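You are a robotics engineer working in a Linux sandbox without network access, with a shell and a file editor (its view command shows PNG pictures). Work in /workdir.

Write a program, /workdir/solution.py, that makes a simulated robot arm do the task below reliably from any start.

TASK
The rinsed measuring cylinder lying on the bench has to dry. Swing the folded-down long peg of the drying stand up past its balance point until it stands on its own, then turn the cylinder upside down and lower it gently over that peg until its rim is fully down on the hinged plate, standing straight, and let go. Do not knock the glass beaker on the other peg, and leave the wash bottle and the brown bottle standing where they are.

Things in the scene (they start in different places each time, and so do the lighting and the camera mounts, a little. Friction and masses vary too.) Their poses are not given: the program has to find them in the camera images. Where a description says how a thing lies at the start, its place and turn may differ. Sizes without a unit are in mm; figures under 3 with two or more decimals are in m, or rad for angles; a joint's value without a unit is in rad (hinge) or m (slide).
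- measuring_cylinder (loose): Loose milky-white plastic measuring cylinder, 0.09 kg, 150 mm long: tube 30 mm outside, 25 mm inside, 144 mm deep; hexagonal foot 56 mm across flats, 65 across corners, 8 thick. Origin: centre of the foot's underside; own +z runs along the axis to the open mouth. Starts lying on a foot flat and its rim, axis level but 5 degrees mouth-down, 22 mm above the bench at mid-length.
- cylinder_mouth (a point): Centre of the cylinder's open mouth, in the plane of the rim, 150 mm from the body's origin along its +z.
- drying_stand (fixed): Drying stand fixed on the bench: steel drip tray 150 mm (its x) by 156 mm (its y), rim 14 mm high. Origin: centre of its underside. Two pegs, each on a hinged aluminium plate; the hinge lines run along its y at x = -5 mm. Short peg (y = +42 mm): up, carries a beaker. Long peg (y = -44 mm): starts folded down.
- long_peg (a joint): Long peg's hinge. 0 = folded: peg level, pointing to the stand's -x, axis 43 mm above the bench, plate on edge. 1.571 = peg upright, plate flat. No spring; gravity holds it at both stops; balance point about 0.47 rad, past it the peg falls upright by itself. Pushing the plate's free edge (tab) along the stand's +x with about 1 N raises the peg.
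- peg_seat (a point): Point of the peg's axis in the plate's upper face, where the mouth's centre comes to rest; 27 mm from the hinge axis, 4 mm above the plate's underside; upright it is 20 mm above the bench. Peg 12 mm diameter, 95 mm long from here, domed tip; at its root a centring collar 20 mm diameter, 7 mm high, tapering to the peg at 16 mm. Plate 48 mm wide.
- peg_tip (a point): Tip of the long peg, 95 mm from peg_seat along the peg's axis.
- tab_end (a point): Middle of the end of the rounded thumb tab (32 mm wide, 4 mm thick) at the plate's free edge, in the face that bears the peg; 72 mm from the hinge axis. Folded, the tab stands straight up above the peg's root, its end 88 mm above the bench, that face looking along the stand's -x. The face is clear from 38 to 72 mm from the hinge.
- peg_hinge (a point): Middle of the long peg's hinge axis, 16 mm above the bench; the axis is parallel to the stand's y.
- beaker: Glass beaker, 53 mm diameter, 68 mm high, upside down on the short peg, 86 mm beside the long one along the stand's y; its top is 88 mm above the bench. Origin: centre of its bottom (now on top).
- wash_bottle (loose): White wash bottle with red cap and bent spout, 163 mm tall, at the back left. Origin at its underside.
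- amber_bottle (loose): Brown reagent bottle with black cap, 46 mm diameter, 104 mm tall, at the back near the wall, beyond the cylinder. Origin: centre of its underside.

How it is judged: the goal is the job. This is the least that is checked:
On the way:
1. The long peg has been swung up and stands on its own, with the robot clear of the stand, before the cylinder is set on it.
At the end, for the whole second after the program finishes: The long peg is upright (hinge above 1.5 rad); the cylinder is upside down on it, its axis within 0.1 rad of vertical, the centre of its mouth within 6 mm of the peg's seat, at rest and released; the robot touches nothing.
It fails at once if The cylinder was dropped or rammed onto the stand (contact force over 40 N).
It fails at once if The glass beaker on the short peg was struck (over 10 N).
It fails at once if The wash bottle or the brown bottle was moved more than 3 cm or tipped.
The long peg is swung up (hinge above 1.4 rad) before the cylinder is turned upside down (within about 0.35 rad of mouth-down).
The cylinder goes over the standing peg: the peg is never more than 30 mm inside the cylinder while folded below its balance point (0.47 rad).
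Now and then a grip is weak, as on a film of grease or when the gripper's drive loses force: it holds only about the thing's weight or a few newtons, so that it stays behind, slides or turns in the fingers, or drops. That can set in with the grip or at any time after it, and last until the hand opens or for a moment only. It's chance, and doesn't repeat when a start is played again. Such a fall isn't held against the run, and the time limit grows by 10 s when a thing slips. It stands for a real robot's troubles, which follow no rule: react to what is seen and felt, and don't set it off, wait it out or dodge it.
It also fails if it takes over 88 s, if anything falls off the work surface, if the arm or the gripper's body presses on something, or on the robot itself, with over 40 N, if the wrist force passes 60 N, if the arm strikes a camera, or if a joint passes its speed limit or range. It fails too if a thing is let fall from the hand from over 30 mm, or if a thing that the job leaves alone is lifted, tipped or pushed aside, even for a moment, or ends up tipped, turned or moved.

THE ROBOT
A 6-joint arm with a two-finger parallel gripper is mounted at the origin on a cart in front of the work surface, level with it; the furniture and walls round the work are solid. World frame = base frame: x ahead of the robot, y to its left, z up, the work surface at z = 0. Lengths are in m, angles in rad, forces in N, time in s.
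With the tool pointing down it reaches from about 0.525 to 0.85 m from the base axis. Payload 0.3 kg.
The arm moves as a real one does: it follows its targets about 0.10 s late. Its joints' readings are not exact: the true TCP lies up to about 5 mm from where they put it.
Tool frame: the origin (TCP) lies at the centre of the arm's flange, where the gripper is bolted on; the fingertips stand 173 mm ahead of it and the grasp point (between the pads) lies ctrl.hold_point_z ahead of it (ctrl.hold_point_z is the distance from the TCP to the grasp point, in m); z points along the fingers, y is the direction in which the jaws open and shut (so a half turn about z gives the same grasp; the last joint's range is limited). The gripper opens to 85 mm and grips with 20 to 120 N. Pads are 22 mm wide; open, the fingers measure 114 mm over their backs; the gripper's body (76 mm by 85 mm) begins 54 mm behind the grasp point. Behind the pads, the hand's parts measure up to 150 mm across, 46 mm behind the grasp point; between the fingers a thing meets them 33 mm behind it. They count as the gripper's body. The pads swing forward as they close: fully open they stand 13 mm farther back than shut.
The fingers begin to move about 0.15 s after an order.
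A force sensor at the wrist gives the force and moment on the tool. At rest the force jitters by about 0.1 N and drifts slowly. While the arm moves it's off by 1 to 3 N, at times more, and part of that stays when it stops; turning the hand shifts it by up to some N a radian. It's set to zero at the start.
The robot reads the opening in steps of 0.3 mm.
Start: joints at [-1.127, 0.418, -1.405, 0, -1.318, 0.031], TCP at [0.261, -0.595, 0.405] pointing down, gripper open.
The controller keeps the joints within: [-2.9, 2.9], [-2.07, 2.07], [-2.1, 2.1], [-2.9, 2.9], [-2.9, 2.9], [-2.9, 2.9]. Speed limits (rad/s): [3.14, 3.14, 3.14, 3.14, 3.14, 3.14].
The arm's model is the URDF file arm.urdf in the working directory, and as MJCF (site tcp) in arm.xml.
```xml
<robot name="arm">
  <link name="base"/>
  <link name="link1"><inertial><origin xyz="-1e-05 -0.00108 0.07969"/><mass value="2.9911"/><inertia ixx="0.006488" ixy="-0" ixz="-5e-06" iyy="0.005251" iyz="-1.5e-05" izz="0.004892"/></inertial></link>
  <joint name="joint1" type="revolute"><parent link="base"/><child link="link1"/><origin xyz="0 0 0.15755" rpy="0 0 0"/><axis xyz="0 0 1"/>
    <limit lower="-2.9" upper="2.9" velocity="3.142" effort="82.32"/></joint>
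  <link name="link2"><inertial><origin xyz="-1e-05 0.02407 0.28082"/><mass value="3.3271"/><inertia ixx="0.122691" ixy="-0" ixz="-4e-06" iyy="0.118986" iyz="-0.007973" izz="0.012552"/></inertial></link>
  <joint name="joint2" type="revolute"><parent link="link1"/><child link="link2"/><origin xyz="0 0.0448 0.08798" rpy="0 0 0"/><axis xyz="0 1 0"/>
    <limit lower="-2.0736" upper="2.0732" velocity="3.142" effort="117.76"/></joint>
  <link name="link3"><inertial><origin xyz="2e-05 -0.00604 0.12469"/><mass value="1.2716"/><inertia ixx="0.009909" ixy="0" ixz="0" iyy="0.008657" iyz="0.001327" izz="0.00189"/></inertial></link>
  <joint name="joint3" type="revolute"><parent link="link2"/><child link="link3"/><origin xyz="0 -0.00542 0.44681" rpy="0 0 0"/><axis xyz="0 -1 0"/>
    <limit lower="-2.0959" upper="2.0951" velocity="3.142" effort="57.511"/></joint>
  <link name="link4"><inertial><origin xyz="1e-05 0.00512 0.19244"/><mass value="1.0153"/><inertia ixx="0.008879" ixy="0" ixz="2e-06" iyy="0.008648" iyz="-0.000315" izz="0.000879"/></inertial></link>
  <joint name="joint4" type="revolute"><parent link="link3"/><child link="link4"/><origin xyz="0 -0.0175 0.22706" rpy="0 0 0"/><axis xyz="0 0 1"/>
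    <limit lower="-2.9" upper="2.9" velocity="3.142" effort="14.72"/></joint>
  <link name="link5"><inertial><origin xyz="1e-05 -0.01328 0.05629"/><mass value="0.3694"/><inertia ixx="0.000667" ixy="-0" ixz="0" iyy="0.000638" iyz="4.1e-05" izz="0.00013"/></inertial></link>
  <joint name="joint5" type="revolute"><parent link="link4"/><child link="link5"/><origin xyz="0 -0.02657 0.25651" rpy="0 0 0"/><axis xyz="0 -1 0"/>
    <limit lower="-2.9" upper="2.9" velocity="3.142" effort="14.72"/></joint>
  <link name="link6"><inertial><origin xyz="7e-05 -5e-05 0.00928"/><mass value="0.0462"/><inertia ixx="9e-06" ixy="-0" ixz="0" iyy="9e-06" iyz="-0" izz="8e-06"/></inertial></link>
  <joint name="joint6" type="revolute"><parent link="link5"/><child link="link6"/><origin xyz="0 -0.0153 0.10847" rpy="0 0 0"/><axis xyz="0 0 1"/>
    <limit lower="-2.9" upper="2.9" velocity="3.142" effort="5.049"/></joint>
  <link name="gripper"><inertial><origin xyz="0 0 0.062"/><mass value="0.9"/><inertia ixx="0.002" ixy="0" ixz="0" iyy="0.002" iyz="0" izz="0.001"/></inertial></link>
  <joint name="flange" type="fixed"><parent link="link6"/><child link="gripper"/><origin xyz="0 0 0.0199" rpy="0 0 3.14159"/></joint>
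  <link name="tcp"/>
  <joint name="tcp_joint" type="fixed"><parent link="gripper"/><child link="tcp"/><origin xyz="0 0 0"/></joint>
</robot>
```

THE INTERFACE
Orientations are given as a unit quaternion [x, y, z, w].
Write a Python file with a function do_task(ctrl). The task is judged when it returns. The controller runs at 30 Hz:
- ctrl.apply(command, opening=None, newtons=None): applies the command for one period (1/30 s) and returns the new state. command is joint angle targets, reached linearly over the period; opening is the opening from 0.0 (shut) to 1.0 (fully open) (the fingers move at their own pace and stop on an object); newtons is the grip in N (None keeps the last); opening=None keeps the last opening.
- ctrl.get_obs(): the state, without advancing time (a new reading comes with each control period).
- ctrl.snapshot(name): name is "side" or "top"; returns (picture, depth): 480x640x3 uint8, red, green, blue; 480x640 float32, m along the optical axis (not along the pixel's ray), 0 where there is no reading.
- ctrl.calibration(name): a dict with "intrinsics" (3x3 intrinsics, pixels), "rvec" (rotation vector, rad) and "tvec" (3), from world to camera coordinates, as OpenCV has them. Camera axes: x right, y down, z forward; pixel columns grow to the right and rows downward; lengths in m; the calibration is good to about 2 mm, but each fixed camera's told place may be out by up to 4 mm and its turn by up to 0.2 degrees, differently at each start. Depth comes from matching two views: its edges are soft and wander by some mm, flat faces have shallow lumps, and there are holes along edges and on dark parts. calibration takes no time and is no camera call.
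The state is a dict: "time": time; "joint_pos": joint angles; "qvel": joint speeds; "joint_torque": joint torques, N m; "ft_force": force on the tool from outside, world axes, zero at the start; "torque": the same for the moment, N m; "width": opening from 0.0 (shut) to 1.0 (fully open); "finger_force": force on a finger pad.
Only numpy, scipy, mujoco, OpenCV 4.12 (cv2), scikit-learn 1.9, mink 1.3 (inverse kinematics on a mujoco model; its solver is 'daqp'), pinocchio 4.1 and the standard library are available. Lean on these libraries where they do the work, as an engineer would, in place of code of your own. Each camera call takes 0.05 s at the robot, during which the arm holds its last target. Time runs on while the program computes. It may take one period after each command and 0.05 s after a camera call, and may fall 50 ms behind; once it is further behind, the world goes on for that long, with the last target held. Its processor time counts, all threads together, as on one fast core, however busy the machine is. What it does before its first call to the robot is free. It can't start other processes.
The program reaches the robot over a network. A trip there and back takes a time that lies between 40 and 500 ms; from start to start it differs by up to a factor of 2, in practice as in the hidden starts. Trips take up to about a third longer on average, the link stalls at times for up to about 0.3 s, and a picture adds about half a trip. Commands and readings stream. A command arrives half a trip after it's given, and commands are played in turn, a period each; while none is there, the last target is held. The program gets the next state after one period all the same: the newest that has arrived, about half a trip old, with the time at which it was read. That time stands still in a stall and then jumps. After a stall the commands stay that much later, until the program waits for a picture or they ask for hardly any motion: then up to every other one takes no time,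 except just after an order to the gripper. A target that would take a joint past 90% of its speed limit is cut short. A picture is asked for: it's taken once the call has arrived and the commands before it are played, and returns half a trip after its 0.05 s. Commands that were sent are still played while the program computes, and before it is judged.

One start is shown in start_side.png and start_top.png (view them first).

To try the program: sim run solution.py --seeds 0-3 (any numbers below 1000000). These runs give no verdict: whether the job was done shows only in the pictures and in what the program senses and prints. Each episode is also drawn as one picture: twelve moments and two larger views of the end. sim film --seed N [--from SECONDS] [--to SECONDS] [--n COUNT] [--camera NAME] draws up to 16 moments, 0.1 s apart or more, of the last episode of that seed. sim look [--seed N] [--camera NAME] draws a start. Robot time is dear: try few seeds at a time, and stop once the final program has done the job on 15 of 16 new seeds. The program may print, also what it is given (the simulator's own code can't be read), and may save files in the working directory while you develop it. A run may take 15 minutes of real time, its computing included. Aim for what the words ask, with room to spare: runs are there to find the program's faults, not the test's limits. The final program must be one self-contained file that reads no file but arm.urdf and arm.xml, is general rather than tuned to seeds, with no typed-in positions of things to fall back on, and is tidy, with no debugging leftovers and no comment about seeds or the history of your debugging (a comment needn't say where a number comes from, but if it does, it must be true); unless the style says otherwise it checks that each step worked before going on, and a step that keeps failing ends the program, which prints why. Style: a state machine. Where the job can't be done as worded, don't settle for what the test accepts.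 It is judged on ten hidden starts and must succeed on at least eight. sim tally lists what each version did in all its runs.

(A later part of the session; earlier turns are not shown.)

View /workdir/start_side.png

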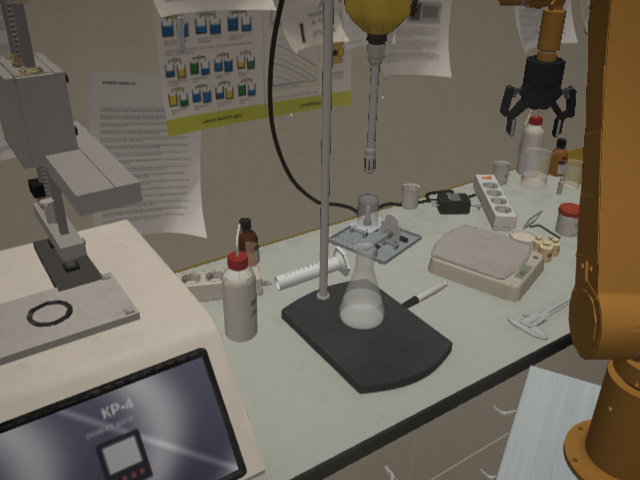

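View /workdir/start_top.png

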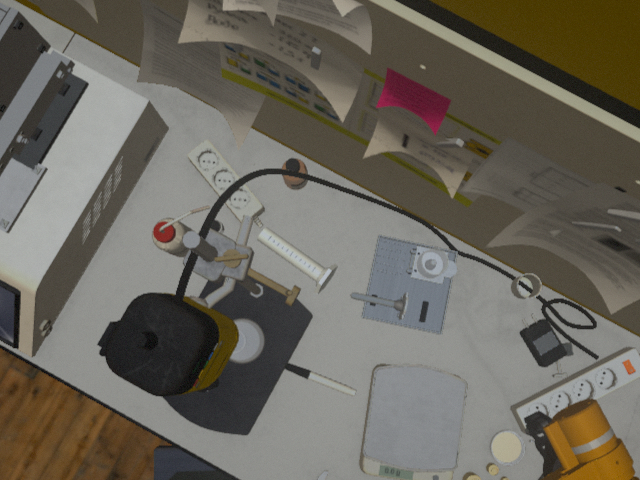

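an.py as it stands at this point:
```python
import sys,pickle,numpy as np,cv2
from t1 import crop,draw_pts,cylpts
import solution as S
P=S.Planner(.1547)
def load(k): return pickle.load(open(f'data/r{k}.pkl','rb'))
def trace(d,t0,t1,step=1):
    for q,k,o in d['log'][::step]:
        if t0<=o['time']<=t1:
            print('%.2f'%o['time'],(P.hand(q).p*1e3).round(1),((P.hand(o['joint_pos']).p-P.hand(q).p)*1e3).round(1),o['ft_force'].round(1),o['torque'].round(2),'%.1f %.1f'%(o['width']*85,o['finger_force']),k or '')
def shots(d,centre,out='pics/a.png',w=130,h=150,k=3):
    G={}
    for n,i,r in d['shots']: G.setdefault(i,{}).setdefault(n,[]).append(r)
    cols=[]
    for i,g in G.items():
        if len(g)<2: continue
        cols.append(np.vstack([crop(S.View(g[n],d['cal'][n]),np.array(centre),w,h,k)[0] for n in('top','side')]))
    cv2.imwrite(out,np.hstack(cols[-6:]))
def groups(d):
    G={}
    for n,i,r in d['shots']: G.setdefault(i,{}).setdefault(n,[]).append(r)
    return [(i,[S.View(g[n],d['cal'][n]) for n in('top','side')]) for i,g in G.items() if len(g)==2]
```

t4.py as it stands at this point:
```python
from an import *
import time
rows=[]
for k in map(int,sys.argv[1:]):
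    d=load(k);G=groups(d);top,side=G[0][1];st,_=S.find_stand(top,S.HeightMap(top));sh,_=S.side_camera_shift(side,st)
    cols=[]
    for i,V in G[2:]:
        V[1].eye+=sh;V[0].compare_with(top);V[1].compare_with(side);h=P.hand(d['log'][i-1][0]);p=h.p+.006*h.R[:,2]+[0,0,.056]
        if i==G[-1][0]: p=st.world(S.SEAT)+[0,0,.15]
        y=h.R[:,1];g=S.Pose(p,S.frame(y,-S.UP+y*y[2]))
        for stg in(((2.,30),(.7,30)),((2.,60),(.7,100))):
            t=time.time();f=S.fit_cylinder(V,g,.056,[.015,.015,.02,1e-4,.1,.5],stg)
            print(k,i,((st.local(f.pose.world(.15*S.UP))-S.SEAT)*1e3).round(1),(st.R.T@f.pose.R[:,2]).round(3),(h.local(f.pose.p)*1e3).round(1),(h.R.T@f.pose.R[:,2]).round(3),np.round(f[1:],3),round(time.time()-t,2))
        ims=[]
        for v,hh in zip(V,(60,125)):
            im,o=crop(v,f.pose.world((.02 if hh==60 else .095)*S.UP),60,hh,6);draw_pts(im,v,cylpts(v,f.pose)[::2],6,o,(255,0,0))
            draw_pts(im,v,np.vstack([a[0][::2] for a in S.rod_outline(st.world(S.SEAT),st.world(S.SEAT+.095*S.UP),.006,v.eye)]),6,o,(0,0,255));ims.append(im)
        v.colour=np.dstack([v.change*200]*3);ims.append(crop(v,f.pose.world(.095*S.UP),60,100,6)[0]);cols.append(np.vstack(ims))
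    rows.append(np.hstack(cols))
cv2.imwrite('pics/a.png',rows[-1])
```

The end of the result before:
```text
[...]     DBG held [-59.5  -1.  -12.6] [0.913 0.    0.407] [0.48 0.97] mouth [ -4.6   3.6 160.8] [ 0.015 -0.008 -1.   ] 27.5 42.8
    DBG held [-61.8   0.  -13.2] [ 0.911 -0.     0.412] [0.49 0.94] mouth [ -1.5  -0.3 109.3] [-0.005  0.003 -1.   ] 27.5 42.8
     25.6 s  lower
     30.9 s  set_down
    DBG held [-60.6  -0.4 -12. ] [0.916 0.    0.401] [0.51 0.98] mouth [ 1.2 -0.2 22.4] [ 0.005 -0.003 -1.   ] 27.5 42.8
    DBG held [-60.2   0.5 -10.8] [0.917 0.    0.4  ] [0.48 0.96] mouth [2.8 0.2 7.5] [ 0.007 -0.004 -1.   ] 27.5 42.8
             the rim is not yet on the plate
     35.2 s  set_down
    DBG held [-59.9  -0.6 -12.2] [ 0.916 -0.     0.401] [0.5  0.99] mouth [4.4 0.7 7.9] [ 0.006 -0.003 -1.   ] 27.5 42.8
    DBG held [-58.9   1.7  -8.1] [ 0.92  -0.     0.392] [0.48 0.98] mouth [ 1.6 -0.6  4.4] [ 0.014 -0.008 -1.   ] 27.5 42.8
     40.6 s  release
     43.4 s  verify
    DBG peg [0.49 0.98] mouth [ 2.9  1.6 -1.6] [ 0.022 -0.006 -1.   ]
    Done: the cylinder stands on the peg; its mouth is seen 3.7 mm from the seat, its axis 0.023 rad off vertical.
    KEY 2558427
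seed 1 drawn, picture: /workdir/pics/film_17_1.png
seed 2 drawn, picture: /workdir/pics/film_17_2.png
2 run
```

```bash
cd /workdir; python -c "
from an import *
trace(load(1),25.5,39,5);print();trace(load(2),29,41,4)"; sed -i 's/for i,V in G\[2:\]:/for i,V in G[-5:]:/; s/for stg in(((2.,30),(.7,30)),((2.,60),(.7,100))):/for stg in (0,):/; s/,.1,.5\],stg)/,.1,.5])/' t4.py; python t4.py 2
```

View /workdir/pics/a.png

```text
25.53 [ 458.  -441.5  218.7] [-2.4 -2.3 -0.6] [-0.3  0.8 -0.9] [-0.3   0.69  0.01] 27.8 40.2 
25.70 [ 458.  -441.5  218.7] [-1.4 -1.6 -0.6] [ 0.1  0.8 -0.8] [-0.31  0.7   0.01] 27.8 40.2 
25.87 [ 458.  -441.5  218.7] [-0.6 -0.6 -0.7] [-0.3  1.1 -0.7] [-0.31  0.69  0.01] 27.8 40.2 
26.03 [ 458.  -441.5  217.3] [-0.3  0.2  0.4] [-0.3  0.6 -0.6] [-0.3  0.7  0. ] 27.8 40.2 
26.20 [ 458.  -441.5  215.3] [-0.1  0.4  2.2] [-0.3  0.8 -0.8] [-0.31  0.69  0.01] 27.8 40.2 
26.37 [ 458.  -441.5  213.3] [0.1 0.  4.1] [-0.3  0.8 -0.8] [-0.3   0.69  0.01] 27.8 40.2 
26.53 [ 458.  -441.5  211.3] [0.1 0.  4.2] [-0.6  0.2 -0.9] [-0.3   0.7   0.01] 27.8 40.2 
26.70 [ 458.  -441.5  209.3] [0.1 0.1 3. ] [-0.7  0.7 -0.5] [-0.3   0.69  0.01] 27.8 40.2 
26.87 [ 458.  -441.5  207.4] [0.1 0.1 2.4] [-0.5  0.6 -0.4] [-0.3   0.69  0.01] 27.8 40.2 
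27.03 [ 458.  -441.5  205.5] [0.1 0.2 2.2] [-0.5  1.1 -0.5] [-0.3   0.69  0.01] 27.8 40.2 
27.20 [ 458.  -441.5  203.6] [0.2 0.2 2.3] [-0.3  0.5 -0.6] [-0.3   0.7   0.01] 27.8 40.2 
27.37 [ 458.  -441.5  201.6] [0.2 0.2 2.3] [-0.6  0.7 -0.6] [-0.31  0.7   0.01] 27.8 40.2 
27.53 [ 458.  -441.5  199.6] [0.2 0.2 2.3] [-0.5  0.7 -0.6] [-0.3   0.69  0.01] 27.8 40.2 
27.70 [ 458.  -441.5  197.1] [0.3 0.3 2.8] [-0.3  0.6 -0.4] [-0.29  0.7   0.01] 27.8 40.2 
27.87 [ 458.  -441.5  193.9] [0.3 0.3 3.8] [-0.6  0.9 -0.6] [-0.3   0.69  0.01] 27.8 40.2 
28.03 [ 458.  -441.5  190.6] [0.3 0.3 3.8] [-0.2  1.  -0.5] [-0.3   0.69  0.01] 27.8 40.2 
28.20 [ 458.  -441.5  187.4] [0.4 0.4 3.7] [-0.2  1.  -0.8] [-0.31  0.69  0.01] 27.8 40.2 
28.37 [ 458.  -441.5  184.1] [0.4 0.4 3.8] [-0.1  0.3 -0.6] [-0.31  0.69  0.  ] 27.8 40.2 
28.53 [ 458.  -441.5  180.8] [0.4 0.5 3.8] [-0.3  0.6 -0.3] [-0.3   0.7   0.01] 27.8 40.2 
28.70 [ 458.  -441.5  177.5] [0.5 0.5 3.8] [-0.5  0.6 -1.1] [-0.31  0.7   0.01] 27.8 40.2 
28.87 [ 458.  -441.5  174.2] [0.5 0.5 3.9] [-0.4  0.8 -0.4] [-0.3   0.69  0.01] 27.8 40.2 
29.03 [ 458.  -441.5  170.9] [0.4 0.5 3.8] [ 0.   0.8 -0.3] [-0.31  0.69  0.01] 27.8 40.2 
29.20 [ 458.  -441.5  167.7] [0.1 0.1 3.8] [-0.4  0.9 -0.7] [-0.3   0.7   0.01] 27.8 40.2 
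29.37 [ 458.  -441.5  164.3] [-0.  -0.1  3.9] [-0.6  1.1 -0.5] [-0.3   0.69  0.01] 27.8 40.2 
29.53 [ 458.  -441.5  161. ] [-0.  -0.   3.8] [-0.1  0.7 -0.5] [-0.3   0.69  0.01] 27.8 40.2 
29.70 [ 458.  -441.5  157.8] [-0.  -0.   3.8] [-0.1  0.8 -0.8] [-0.3  0.7  0. ] 27.8 40.2 
29.87 [ 458.  -441.5  154.4] [ 0.  -0.   3.9] [-0.2  0.8 -0.1] [-0.3   0.69  0.01] 27.8 40.2 
30.03 [ 458.  -441.5  151.2] [0.  0.  3.8] [-0.4  0.7 -0.5] [-0.31  0.69  0.01] 27.8 40.2 
30.20 [ 458.  -441.5  147.9] [ 0.  -0.   3.8] [-0.6  1.  -0.9] [-0.3   0.7   0.02] 27.8 40.2 
30.37 [ 458.  -441.5  144.6] [-0.  -0.   3.8] [-0.1  1.  -0.4] [-0.3   0.69  0.02] 27.8 40.2 
30.53 [ 458.  -441.5  141.3] [0.  0.  3.8] [-0.3  0.9 -0.7] [-0.31  0.69  0.01] 27.8 40.2 
30.70 [ 458.  -441.5  138. ] [ 0.  -0.   3.8] [-0.6  1.  -0.7] [-0.3   0.69  0.01] 27.8 40.2 
30.87 [ 458.  -441.5  136.7] [0.  0.  1.8] [-0.5  0.4 -0.4] [-0.3   0.69  0.01] 27.8 40.2 
31.98 [ 457.9 -441.5  136.7] [ 0.   0.1 -0.2] [-0.5  0.7 -0.5] [-0.3   0.7   0.01] 27.8 40.2 
32.14 [ 457.3 -441.8  136.7] [ 0.7  0.4 -0.2] [-0.4  0.6 -0.6] [-0.3   0.69  0.01] 27.8 40.2 
32.31 [ 456.8 -442.   136.7] [ 0.7  0.1 -0.2] [-0.5  0.7 -0.4] [-0.3   0.69  0.01] 27.8 40.2 
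32.48 [ 456.8 -442.   135.5] [ 0.2 -0.4  1.1] [-0.6  0.8 -0.3] [-0.3   0.69  0.01] 27.8 40.2 
32.64 [ 456.8 -442.   134.2] [ 0.2 -0.5  2.3] [-0.6  0.9 -0.3] [-0.3   0.68  0.01] 27.8 40.2 
32.81 [ 456.8 -442.   133. ] [ 0.1 -0.2  2. ] [-0.5  1.  -0.4] [-0.3   0.69  0.01] 27.8 40.2 
32.98 [ 456.8 -442.   131.8] [-0.1  0.1  1.6] [-0.7  0.8 -0.1] [-0.3   0.68  0.01] 27.8 40.2 
33.14 [ 456.8 -442.   130.5] [-0.1  0.3  1.6] [-0.8  0.6 -0.6] [-0.3   0.69  0.01] 27.8 40.2 
33.31 [ 456.8 -442.   129.3] [-0.3  0.2  1.3] [-0.6  0.4 -0.4] [-0.31  0.7   0.01] 27.8 40.2 
33.48 [ 456.8 -442.   128. ] [-0.   0.1  1.5] [-0.6  0.6 -0.7] [-0.3   0.69  0.01] 27.8 40.2 
33.64 [ 456.8 -442.   126.7] [ 0.1 -0.   1.6] [-0.6  0.7 -0.2] [-0.3   0.68  0.01] 27.8 40.2 
33.81 [ 456.8 -442.   125.4] [ 0.1 -0.   1.6] [-0.5  0.8 -0.7] [-0.3   0.69  0.01] 27.8 40.2 
33.98 [ 456.8 -442.   124.1] [ 0.1 -0.   1.6] [-0.4  0.3 -0.8] [-0.3   0.7   0.01] 27.8 40.2 
34.14 [ 456.8 -442.   122.8] [0.1 0.  1.6] [-0.3  0.6 -0.6] [-0.29  0.69  0.02] 27.8 40.2 
34.31 [ 456.8 -442.   121.5] [0.2 0.2 1.6] [-1.   1.1  0.2] [-0.14  0.66  0.14] 27.8 39.7 
34.48 [ 456.7 -441.9  120.4] [0.1 0.6 1.1] [-1.1  1.6  0.5] [-0.07  0.66  0.21] 27.8 39.4 
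34.64 [ 456.5 -441.7  119.5] [-0.   0.3  1.1] [-1.5  2.7  1.8] [0.17 0.59 0.38] 27.8 38.6 
34.81 [ 456.1 -441.2  118.7] [ 0.3 -0.1  1. ] [-1.8  3.3  2. ] [0.33 0.56 0.51] 27.8 38.1 
34.98 [ 455.7 -440.7  118.1] [ 0.4 -0.3  0.8] [-1.8  3.3  2.3] [0.35 0.56 0.52] 27.8 38.0 
35.14 [ 455.4 -440.1  117.5] [ 0.4 -0.6  0.7] [-1.6  3.3  2. ] [0.29 0.56 0.49] 27.8 38.1 
35.31 [ 455.  -439.6  116.8] [ 0.5 -0.7  0.7] [-1.5  2.9  1.5] [0.19 0.58 0.41] 27.8 38.4 
35.48 [ 454.6 -439.   116. ] [ 0.3 -0.9  0.6] [-1.2  2.2  0.2] [-0.03  0.74  0.27] 27.8 39.0 
35.64 [ 454.5 -438.8  115.3] [ 0.2 -0.8  0.7] [-0.8  1.2 -0.2] [-0.18  0.71  0.12] 27.8 39.6 
35.81 [ 454.5 -438.8  114.7] [ 0.  -0.6  0.7] [-0.6  0.8 -0.2] [-0.29  0.69  0.02] 27.8 40.1 
35.98 [ 454.5 -438.8  114.1] [ 0.  -0.4  0.8] [-0.6  0.8 -0.2] [-0.3   0.69  0.01] 27.8 40.1 
36.14 [ 454.5 -438.8  113.5] [-0.  -0.3  0.7] [-0.7  0.7 -0.3] [-0.3   0.69  0.01] 27.8 40.1 
36.31 [ 454.5 -438.8  112.8] [-0.1 -0.1  0.8] [-0.7  0.8 -0.5] [-0.3   0.68  0.01] 27.8 40.1 
36.48 [ 454.5 -438.8  112.2] [-0.1 -0.   0.8] [-0.7  0.7 -0.4] [-0.29  0.69  0.01] 27.8 40.1 
36.64 [ 454.5 -438.8  111.6] [-0.1 -0.1  0.7] [-0.5  0.5 -0.7] [-0.29  0.7   0.01] 27.8 40.1 
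36.81 [ 454.5 -438.8  110.9] [-0.1 -0.   0.8] [-0.6  0.5 -0.7] [-0.3  0.7  0. ] 27.8 40.1 
36.98 [ 454.5 -438.8  110.2] [-0.1 -0.1  0.7] [-0.7  0.4 -0.3] [-0.3  0.7 -0. ] 27.8 40.1 
37.14 [ 454.5 -438.8  109.6] [ 0.  -0.1  0.8] [-0.7  0.7  0.9] [-0.18  0.53  0.04] 27.8 40.1 
37.31 [ 454.5 -438.8  109.2] [ 0.2 -0.1  1.1] [-1.   1.   3.2] [0.04 0.21 0.11] 27.8 39.7 
37.48 [ 454.4 -438.8  109.2] [ 0.3 -0.1  1.1] [-1.3  1.1  5.9] [ 0.27 -0.13  0.16] 27.8 39.4 
37.64 [ 454.3 -438.8  109.4] [ 0.5 -0.2  0.9] [-1.3  1.3  6.3] [ 0.32 -0.19  0.18] 27.8 39.3 
37.81 [ 454.  -438.7  109.6] [ 0.7 -0.2  0.7] [-1.3  1.3  6.4] [ 0.32 -0.19  0.19] 27.8 39.3 
37.98 [ 453.8 -438.7  109.9] [ 0.9 -0.3  0.4] [-1.3  1.3  6.4] [ 0.31 -0.19  0.18] 27.8 39.3 

29.06 [ 476.  -445.5  168.4] [0.1 0.1 3.1] [-0.2 -0.7 -1.2] [-0.31  0.71  0.01] 27.5 42.8 
29.19 [ 476.  -445.5  165.8] [0.1 0.2 3.2] [-0.3 -0.8 -0.8] [-0.31  0.72  0.01] 27.5 42.8 
29.32 [ 476.  -445.5  163.1] [0.2 0.2 3.1] [-0.2 -0.4 -1.6] [-0.31  0.71  0.01] 27.5 42.8 
29.46 [ 476.  -445.5  160.5] [0.2 0.2 3.2] [-0.3 -0.4 -0.9] [-0.31  0.71  0.01] 27.5 42.8 
29.59 [ 476.  -445.5  157.9] [0.2 0.2 3.1] [-0.3 -0.4 -1. ] [-0.31  0.72  0.01] 27.5 42.8 
29.73 [ 476.  -445.5  155.2] [-0.1 -0.1  3.2] [-0.4  0.  -0.8] [-0.31  0.72  0.01] 27.5 42.8 
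29.86 [ 476.  -445.5  152.6] [-0.2 -0.2  3.2] [-0.7 -0.6 -1.5] [-0.31  0.71  0.01] 27.5 42.8 
29.99 [ 476.  -445.5  149.9] [-0.1 -0.1  3.2] [-0.6 -0.9 -1.2] [-0.31  0.71  0.01] 27.5 42.8 
30.12 [ 476.  -445.5  147.2] [-0.1 -0.1  3.2] [-0.2 -0.5 -1.3] [-0.31  0.72  0.01] 27.5 42.8 
30.26 [ 476.  -445.5  144.6] [-0.1 -0.1  3.2] [-0.3 -0.3 -1.2] [-0.3   0.71  0.01] 27.5 42.8 
30.39 [ 476.  -445.5  141.9] [-0.  -0.   3.2] [-0.4 -0.2 -1.2] [-0.31  0.71  0.01] 27.5 42.8 
30.52 [ 476.  -445.5  139.2] [0.  0.  3.2] [-0.6 -0.3 -1.5] [-0.32  0.72  0.01] 27.5 42.8 
30.66 [ 476.  -445.5  136.6] [0.1 0.  3.2] [-0.7 -0.4 -1.2] [-0.31  0.71  0.  ] 27.5 42.8 
30.79 [ 476.  -445.5  133.9] [0.1 0.1 3.2] [-0.4 -0.2 -1.4] [-0.32  0.71  0.01] 27.5 42.8 
30.93 [ 476.  -445.5  132.2] [0.1 0.1 2.2] [-0.4 -0.7 -1. ] [-0.31  0.72  0.01] 27.5 42.8 
31.98 [ 476.1 -445.4  132.2] [-0.3 -0.3 -0.2] [-0.1 -0.1 -1.4] [-0.32  0.71  0.  ] 27.5 42.8 
32.11 [ 476.4 -445.2  132.2] [-0.6 -0.6 -0.2] [-0.1 -0.2 -1.3] [-0.32  0.71  0.  ] 27.5 42.8 
32.24 [ 476.8 -444.8  132.2] [-1.  -0.9 -0.2] [-0.2 -0.2 -1.4] [-0.31  0.71  0.  ] 27.5 42.8 
32.38 [ 476.9 -444.6  132. ] [-1.  -1.5  0. ] [-0.1 -0.1 -1.2] [-0.31  0.7  -0.  ] 27.5 42.8 
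32.48 [ 476.9 -444.6  130.9] [-0.9 -1.5  1.1] [-0.3 -0.2 -1.2] [-0.31  0.71  0.01] 27.5 42.8 
32.64 [ 476.9 -444.6  130.1] [-1.2 -1.   1.3] [-0.5 -0.2 -1.5] [-0.31  0.72  0.02] 27.5 42.8 
32.77 [ 476.9 -444.6  129.1] [-1.  -1.2  2.5] [-0.5 -0.3 -0.9] [-0.3   0.7   0.03] 27.5 42.8 
32.91 [ 476.9 -444.6  128. ] [-1.  -1.1  2.1] [-0.7 -0.3 -1.4] [-0.32  0.72  0.  ] 27.5 42.8 
33.04 [ 476.9 -444.6  127. ] [-0.6 -0.5  1.7] [-0.4 -0.2 -0.9] [-0.32  0.72  0.01] 27.5 42.8 
33.17 [ 476.9 -444.6  125.9] [-0.2 -0.1  1.4] [-0.6 -0.4 -1.3] [-0.32  0.71  0.01] 27.5 42.8 
33.31 [ 476.9 -444.6  124.8] [-0.1  0.2  1.4] [-0.6 -0.4 -1.4] [-0.31  0.71  0.01] 27.5 42.8 
33.44 [ 476.9 -444.6  123.8] [-0.   0.2  1.3] [-0.3 -0.3 -1.3] [-0.32  0.72  0.01] 27.5 42.8 
33.58 [ 476.9 -444.6  122.7] [0.  0.2 1.4] [-0.8 -0.4 -0.9] [-0.35  0.69 -0.04] 27.5 42.8 
33.71 [ 476.9 -444.7  121.7] [0.1 0.2 1.4] [-0.9 -1.6 -0.1] [-0.42  0.66 -0.11] 27.5 42.8 
33.84 [ 476.8 -444.8  120.8] [0.2 0.3 1.3] [-1.3 -2.1  0.2] [-0.5   0.61 -0.22] 27.5 42.8 
33.97 [ 476.5 -445.3  120. ] [0.5 0.7 1.3] [-1.1 -3.4  0.7] [-0.62  0.55 -0.32] 27.5 42.9 
34.11 [ 476.3 -445.8  119.4] [0.6 1.2 1. ] [-1.3 -4.2  2.1] [-0.77  0.45 -0.51] 27.5 42.9 
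34.24 [ 476.1 -446.3  119.1] [0.8 1.8 0.5] [-1.9 -6.   3.1] [-0.94  0.35 -0.7 ] 27.5 43.0 
34.38 [ 476.  -446.8  118.9] [1.  2.1 0.2] [-2.8 -5.3  3.1] [-0.88  0.46 -0.6 ] 27.5 43.0 
34.47 [ 475.7 -447.2  118.7] [1.4 2.4 0.2] [-2.6 -5.1  2.8] [-0.84  0.48 -0.55] 27.5 43.0 
34.64 [ 475.6 -447.5  118.5] [ 1.6  2.4 -0.1] [-3.1 -4.8  2.8] [-0.8   0.52 -0.51] 27.5 43.0 
34.77 [ 475.3 -447.9  118.3] [ 1.9  2.7 -0. ] [-3.2 -4.7  2.9] [-0.78  0.54 -0.47] 27.5 43.1 
34.90 [ 475.1 -448.1  118.2] [ 1.9  2.6 -0.2] [-3.1 -4.4  2.3] [-0.72  0.54 -0.42] 27.5 43.1 
35.04 [ 475.1 -448.1  118.2] [ 1.4  1.8 -0.9] [-2.3 -2.7  0.8] [-0.54  0.65 -0.22] 27.5 43.0 
35.17 [ 475.1 -448.1  118.2] [ 0.8  1.4 -1.3] [-1.3 -2.1 -0.7] [-0.57  0.69 -0.23] 27.5 42.8 
37.09 [ 475.3 -447.8  118.8] [-0.2 -0.1 -1.1] [ 0.  -0.2 -1.5] [-0.32  0.71 -0.  ] 27.5 42.8 
37.23 [ 475.8 -446.8  120.9] [-0.8 -1.1 -3.2] [-0.  -0.2 -1.4] [-0.32  0.71  0.01] 27.5 42.8 
37.36 [ 476.5 -445.6  123.5] [-1.4 -2.5 -5.1] [-0.   0.4 -1.2] [-0.33  0.72 -0.  ] 27.5 42.8 
37.49 [ 477.1 -444.6  125.6] [-1.7 -4.3 -3.1] [-0.  -0.5 -1.6] [-0.31  0.71  0.  ] 27.5 42.8 
37.62 [ 477.3 -444.2  126.3] [-1.2 -4.7  0.2] [-0.1 -0.8 -0.6] [-0.31  0.69 -0.01] 27.5 42.8 
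37.76 [ 477.3 -444.2  125.3] [-0.7 -2.3  2. ] [ 0.1 -0.3 -1.4] [-0.31  0.71  0.01] 27.5 42.8 
37.89 [ 477.3 -444.2  124.2] [-0.4 -0.8  2.4] [-0.4 -0.6 -1. ] [-0.31  0.73  0.01] 27.5 42.8 
38.02 [ 477.3 -444.2  123.2] [-0.2 -0.1  3.2] [-0.3 -0.6 -1.1] [-0.32  0.71  0.01] 27.5 42.8 
38.16 [ 477.3 -444.2  122.1] [-0.1  0.1  4.1] [-0.2 -0.3 -1.4] [-0.31  0.7   0.01] 27.5 42.8 
38.29 [ 477.3 -444.2  121. ] [ 0.1 -0.3  4.2] [-0.8 -0.7 -1.4] [-0.31  0.69 -0.  ] 27.5 42.8 
38.42 [ 477.3 -444.2  120. ] [ 0.1 -0.3  3. ] [-0.8 -1.6 -0.3] [-0.41  0.67 -0.1 ] 27.5 42.8 
38.56 [ 477.1 -444.5  119.1] [ 0.3 -0.1  2.1] [-1.8 -2.4  1. ] [-0.57  0.61 -0.26] 27.5 42.9 
38.69 [ 476.8 -444.9  118.5] [0.7 0.2 1.5] [-2.6 -4.   2.3] [-0.74  0.54 -0.45] 27.5 43.0 
38.83 [ 476.5 -445.3  118.2] [0.9 0.8 1. ] [-3.1 -5.3  3.5] [-0.9   0.43 -0.64] 27.5 43.1 
38.96 [ 476.2 -445.8  118. ] [1.1 1.3 0.2] [-3.1 -5.4  1.5] [-1.04  0.74 -0.63] 27.5 42.9 
39.09 [ 475.9 -446.3  117.7] [1.4 1.9 0.2] [-2.8 -5.8  3.3] [-0.98  0.46 -0.69] 27.5 43.0 
39.22 [ 475.7 -446.7  117.5] [ 1.6  2.4 -0.1] [-3.4 -5.4  3.6] [-0.91  0.44 -0.62] 27.5 43.0 
39.36 [ 475.4 -447.2  117.5] [ 1.7  2.8 -0.4] [-3.2 -5.9  3.9] [-0.92  0.43 -0.65] 27.5 43.1 
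39.49 [ 475.1 -447.6  117.4] [ 1.6  3.  -0.8] [-2.7 -5.7  3.3] [-0.92  0.4  -0.65] 27.5 43.0 
39.62 [ 475.  -448.   117.3] [ 1.5  3.2 -1. ] [-2.5 -5.8  3. ] [-0.92  0.39 -0.65] 27.5 43.0 
39.76 [ 475.  -448.   117.3] [ 1.4  2.9 -1.6] [-2.6 -5.6 -0.9] [-1.16  0.96 -0.68] 27.5 42.8 
39.89 [ 475.  -448.   117.3] [ 1.2  2.9 -2.2] [-2.4 -6.1 -1.1] [-1.27  0.95 -0.8 ] 27.5 42.8 
40.02 [ 475.  -448.   117.3] [ 1.2  2.8 -2.3] [-2.5 -6.2 -0.9] [-1.27  0.93 -0.8 ] 27.5 42.8 
40.16 [ 475.  -448.   117.3] [ 1.2  2.8 -2.2] [-2.4 -6.3 -1. ] [-1.27  0.94 -0.8 ] 27.5 42.8 
40.29 [ 475.  -448.   117.3] [ 1.2  2.8 -2.2] [-2.4 -6.2 -1. ] [-1.27  0.94 -0.79] 27.5 42.8 
40.38 [ 475.  -448.   117.3] [ 1.1  2.9 -2.3] [-2.4 -6.2 -1. ] [-1.27  0.94 -0.79] 27.5 42.8 
40.56 [ 475.  -448.   117.3] [ 1.1  2.8 -2.2] [-2.4 -6.3 -1. ] [-1.27  0.94 -0.79] 27.5 42.8 
2 748 [ 1.2 -0.3 22.4] [ 0.006 -0.003 -1.   ] [-60.6  -0.3 -12. ] [ 0.916 -0.     0.401] [0.515 0.981] 0.41
2 845 [2.7 0.3 7.5] [ 0.005 -0.003 -1.   ] [-60.1   0.5 -10.9] [0.916 0.    0.401] [0.484 0.957] 0.42
2 846 [4.2 0.7 8. ] [ 0.005 -0.003 -1.   ] [-60.1  -0.5 -12.1] [ 0.916 -0.     0.402] [0.5   0.992] 0.41
2 954 [ 1.9 -0.9  4.5] [ 0.018 -0.01  -1.   ] [-59.    1.8  -8. ] [ 0.921 -0.     0.389] [0.478 0.98 ] 0.47
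2 1018 [ 2.7  1.3 -1.6] [ 0.019 -0.01  -1.   ] [-82.2  -0.5  59.1] [ 0.922 -0.     0.387] [0.483 0.979] 0.41
```

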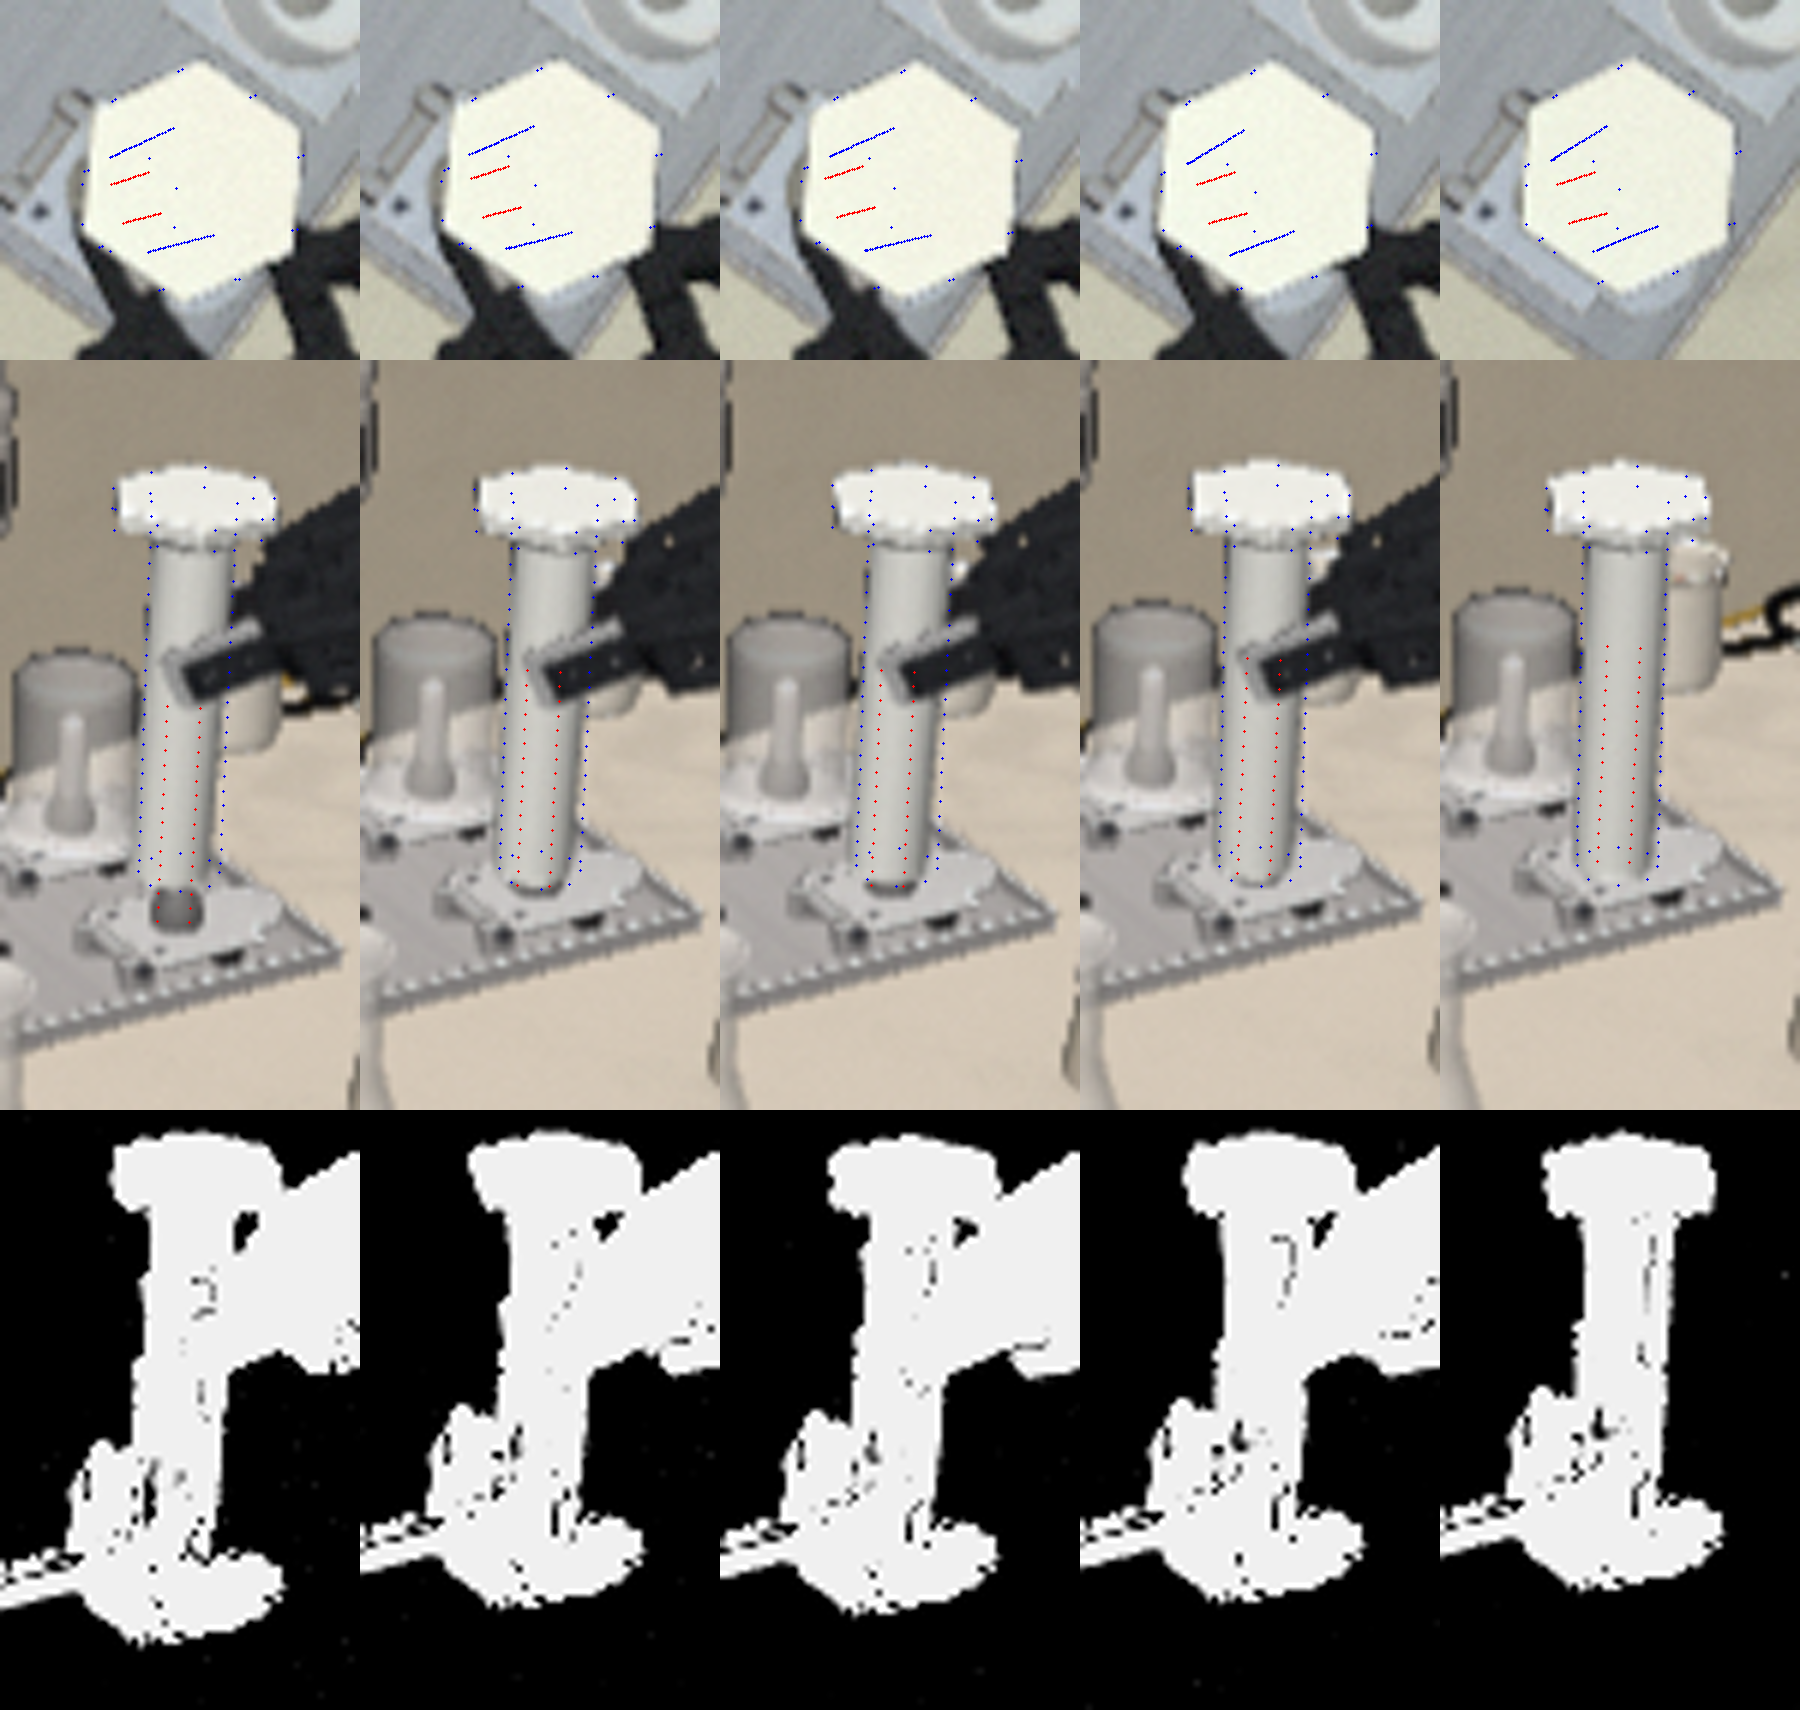

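```bash
cd /workdir; cat > t7.py <<'E'
from an import *
for k in map(int,sys.argv[1:]):
    d=load(k);G=groups(d);top,side=G[0][1];st,_=S.find_stand(top,S.HeightMap(top));sh,_=S.side_camera_shift(side,st);side.eye=side.eye+sh
    for i,V in G[2:]:
        V[1].eye=side.eye;V[0].compare_with(top);V[1].compare_with(side)
        q,_,o=d['log'][i-1];h=P.hand(q)
        if h.z[2]<-.7: continue
        p=h.p+.006*h.R[:,2]+[0,0,.056]
        if i==G[-1][0]: p=st.world(S.SEAT)+[0,0,.15]
        y=h.R[:,1];g=S.Pose(p,S.frame(y,-S.UP+y*y[2]))
        f=S.fit_cylinder(V,g,.056,[.015,.015,.02,.08,.1,.5])
        print(k,i,((o['joint_pos']-q)*1e3).round(0),'mouth',((st.local(f.mouth)-S.SEAT)*1e3).round(1),'foot',((st.local(f.pose.p)-S.SEAT)*1e3).round(1),(h.local(f.pose.p)*1e3).round(1),(h.R.T@f.pose.R[:,2]).round(3),np.round(f[1:],3))
    print('tool y in stand',(st.R.T@y).round(2))
E
python t7.py 0 1 2
```

```text
0 542 [ 0. -1. -1.  0.  1.  0.] mouth [ -3.4   6.3 157. ] foot [ -5.    5.1 307. ] [ 60.   -1.8 -14.4] [-0.905  0.013  0.425] [0.51  0.929]
0 573 [-0.  0.  0. -1. -0.  1.] mouth [  1.2   2.5 101.4] foot [  0.9   1.  251.4] [ 59.1  -1.3 -13.2] [-0.907  0.012  0.421] [0.496 0.934]
0 703 [-0. -0. -0. -0. -0.  1.] mouth [ 0.2  2.4 21.1] foot [  0.8   1.3 171.1] [ 60.4  -1.1 -13.7] [-0.908 -0.001  0.419] [0.507 0.933]
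0 788 [-1.  0. -1.  2. -1. -1.] mouth [0.7 2.  2.6] foot [  0.4   1.8 152.6] [ 61.7  -1.2 -13.5] [-0.911  0.001  0.412] [0.512 0.9  ]
0 850 [-0. -0.  0.  0.  1.  0.] mouth [0.7 1.8 1.3] foot [  1.2   2.5 151.3] [75.4 -0.1 68.2] [-0.912 -0.007  0.411] [0.527 0.915]
tool y in stand [0.85 0.52 0.  ]
1 578 [-0. -1. -0.  0.  1.  0.] mouth [ -6.6   2.1 160.1] foot [ -9.6  -1.8 310. ] [ 57.3  -8.5 -15.4] [-0.903  0.032  0.429] [0.492 0.946]
1 612 [-0.  0.  1. -1. -0.  1.] mouth [  9.3   7.6 107.4] foot [-4.000e-01  1.000e-01  2.569e+02] [ 57.3  -8.7 -15. ] [-0.901  0.081  0.427] [0.504 0.939]
1 789 [ 0. -0. -0. -0. -0.  1.] mouth [ 8.8 10.1 26.3] foot [ -2.8   2.4 175.7] [ 58.1  -8.6 -15.2] [-0.903  0.092  0.42 ] [0.492 0.971]
1 972 [ 1.  1.  1.  2. -0. -0.] mouth [ 6.3  5.2 -0.7] foot [ -3.9  -1.2 148.8] [ 58.4  -7.6 -14.5] [-0.904  0.08   0.42 ] [0.523 0.978]
1 1039 [ 0. -0. -1.  0.  1.  0.] mouth [11.   8.2 -3.6] foot [  2.7   0.2 146. ] [84.7 -1.6 47. ] [-0.897  0.076  0.434] [0.507 0.988]
tool y in stand [0.76 0.65 0.  ]
2 539 [-0.  0. -0.  0.  1. -1.] mouth [ -4.9   5.7 161.4] foot [ -6.8   3.7 311.4] [-59.8   0.  -13.4] [ 0.908 -0.018  0.419] [0.507 0.965]
2 573 [-0.  0.  0. -0. -0.  1.] mouth [  0.9   1.1 106.3] foot [ -0.6  -0.5 256.3] [-58.9  -0.2 -12.1] [ 0.915 -0.014  0.404] [0.505 0.946]
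2 748 [ 0. -1. -0. -0. -0.  1.] mouth [ 1.6  1.6 22.4] foot [ 1.000e-01 -2.000e-01  1.724e+02] [-60.6   0.1 -12. ] [ 0.915 -0.015  0.404] [0.516 0.98 ]
2 845 [ 2.  1. -3.  2.  3. -0.] mouth [3.1 3.1 7.6] foot [  1.8   0.6 157.6] [-60.2   0.7 -10.9] [ 0.913 -0.019  0.407] [0.496 0.955]
2 846 [ 0.  1. -0.  0. -0.  0.] mouth [4.4 1.6 7.6] foot [  3.4   0.9 157.6] [-59.6  -0.4 -12. ] [ 0.915 -0.007  0.404] [0.502 0.996]
2 954 [ 3.  0. -6.  4.  5. -1.] mouth [2.  0.  4.5] foot [ -0.6   0.3 154.5] [-58.9   2.   -8.1] [ 0.92  -0.007  0.392] [0.478 0.98 ]
2 1018 [ 0. -0. -0.  0.  1.  0.] mouth [ 2.9  1.7 -1.6] foot [ -0.5   2.5 148.4] [-82.3  -0.   59.2] [ 0.922 -0.006  0.386] [0.487 0.978]
tool y in stand [-0.48 -0.88 -0.  ]
```

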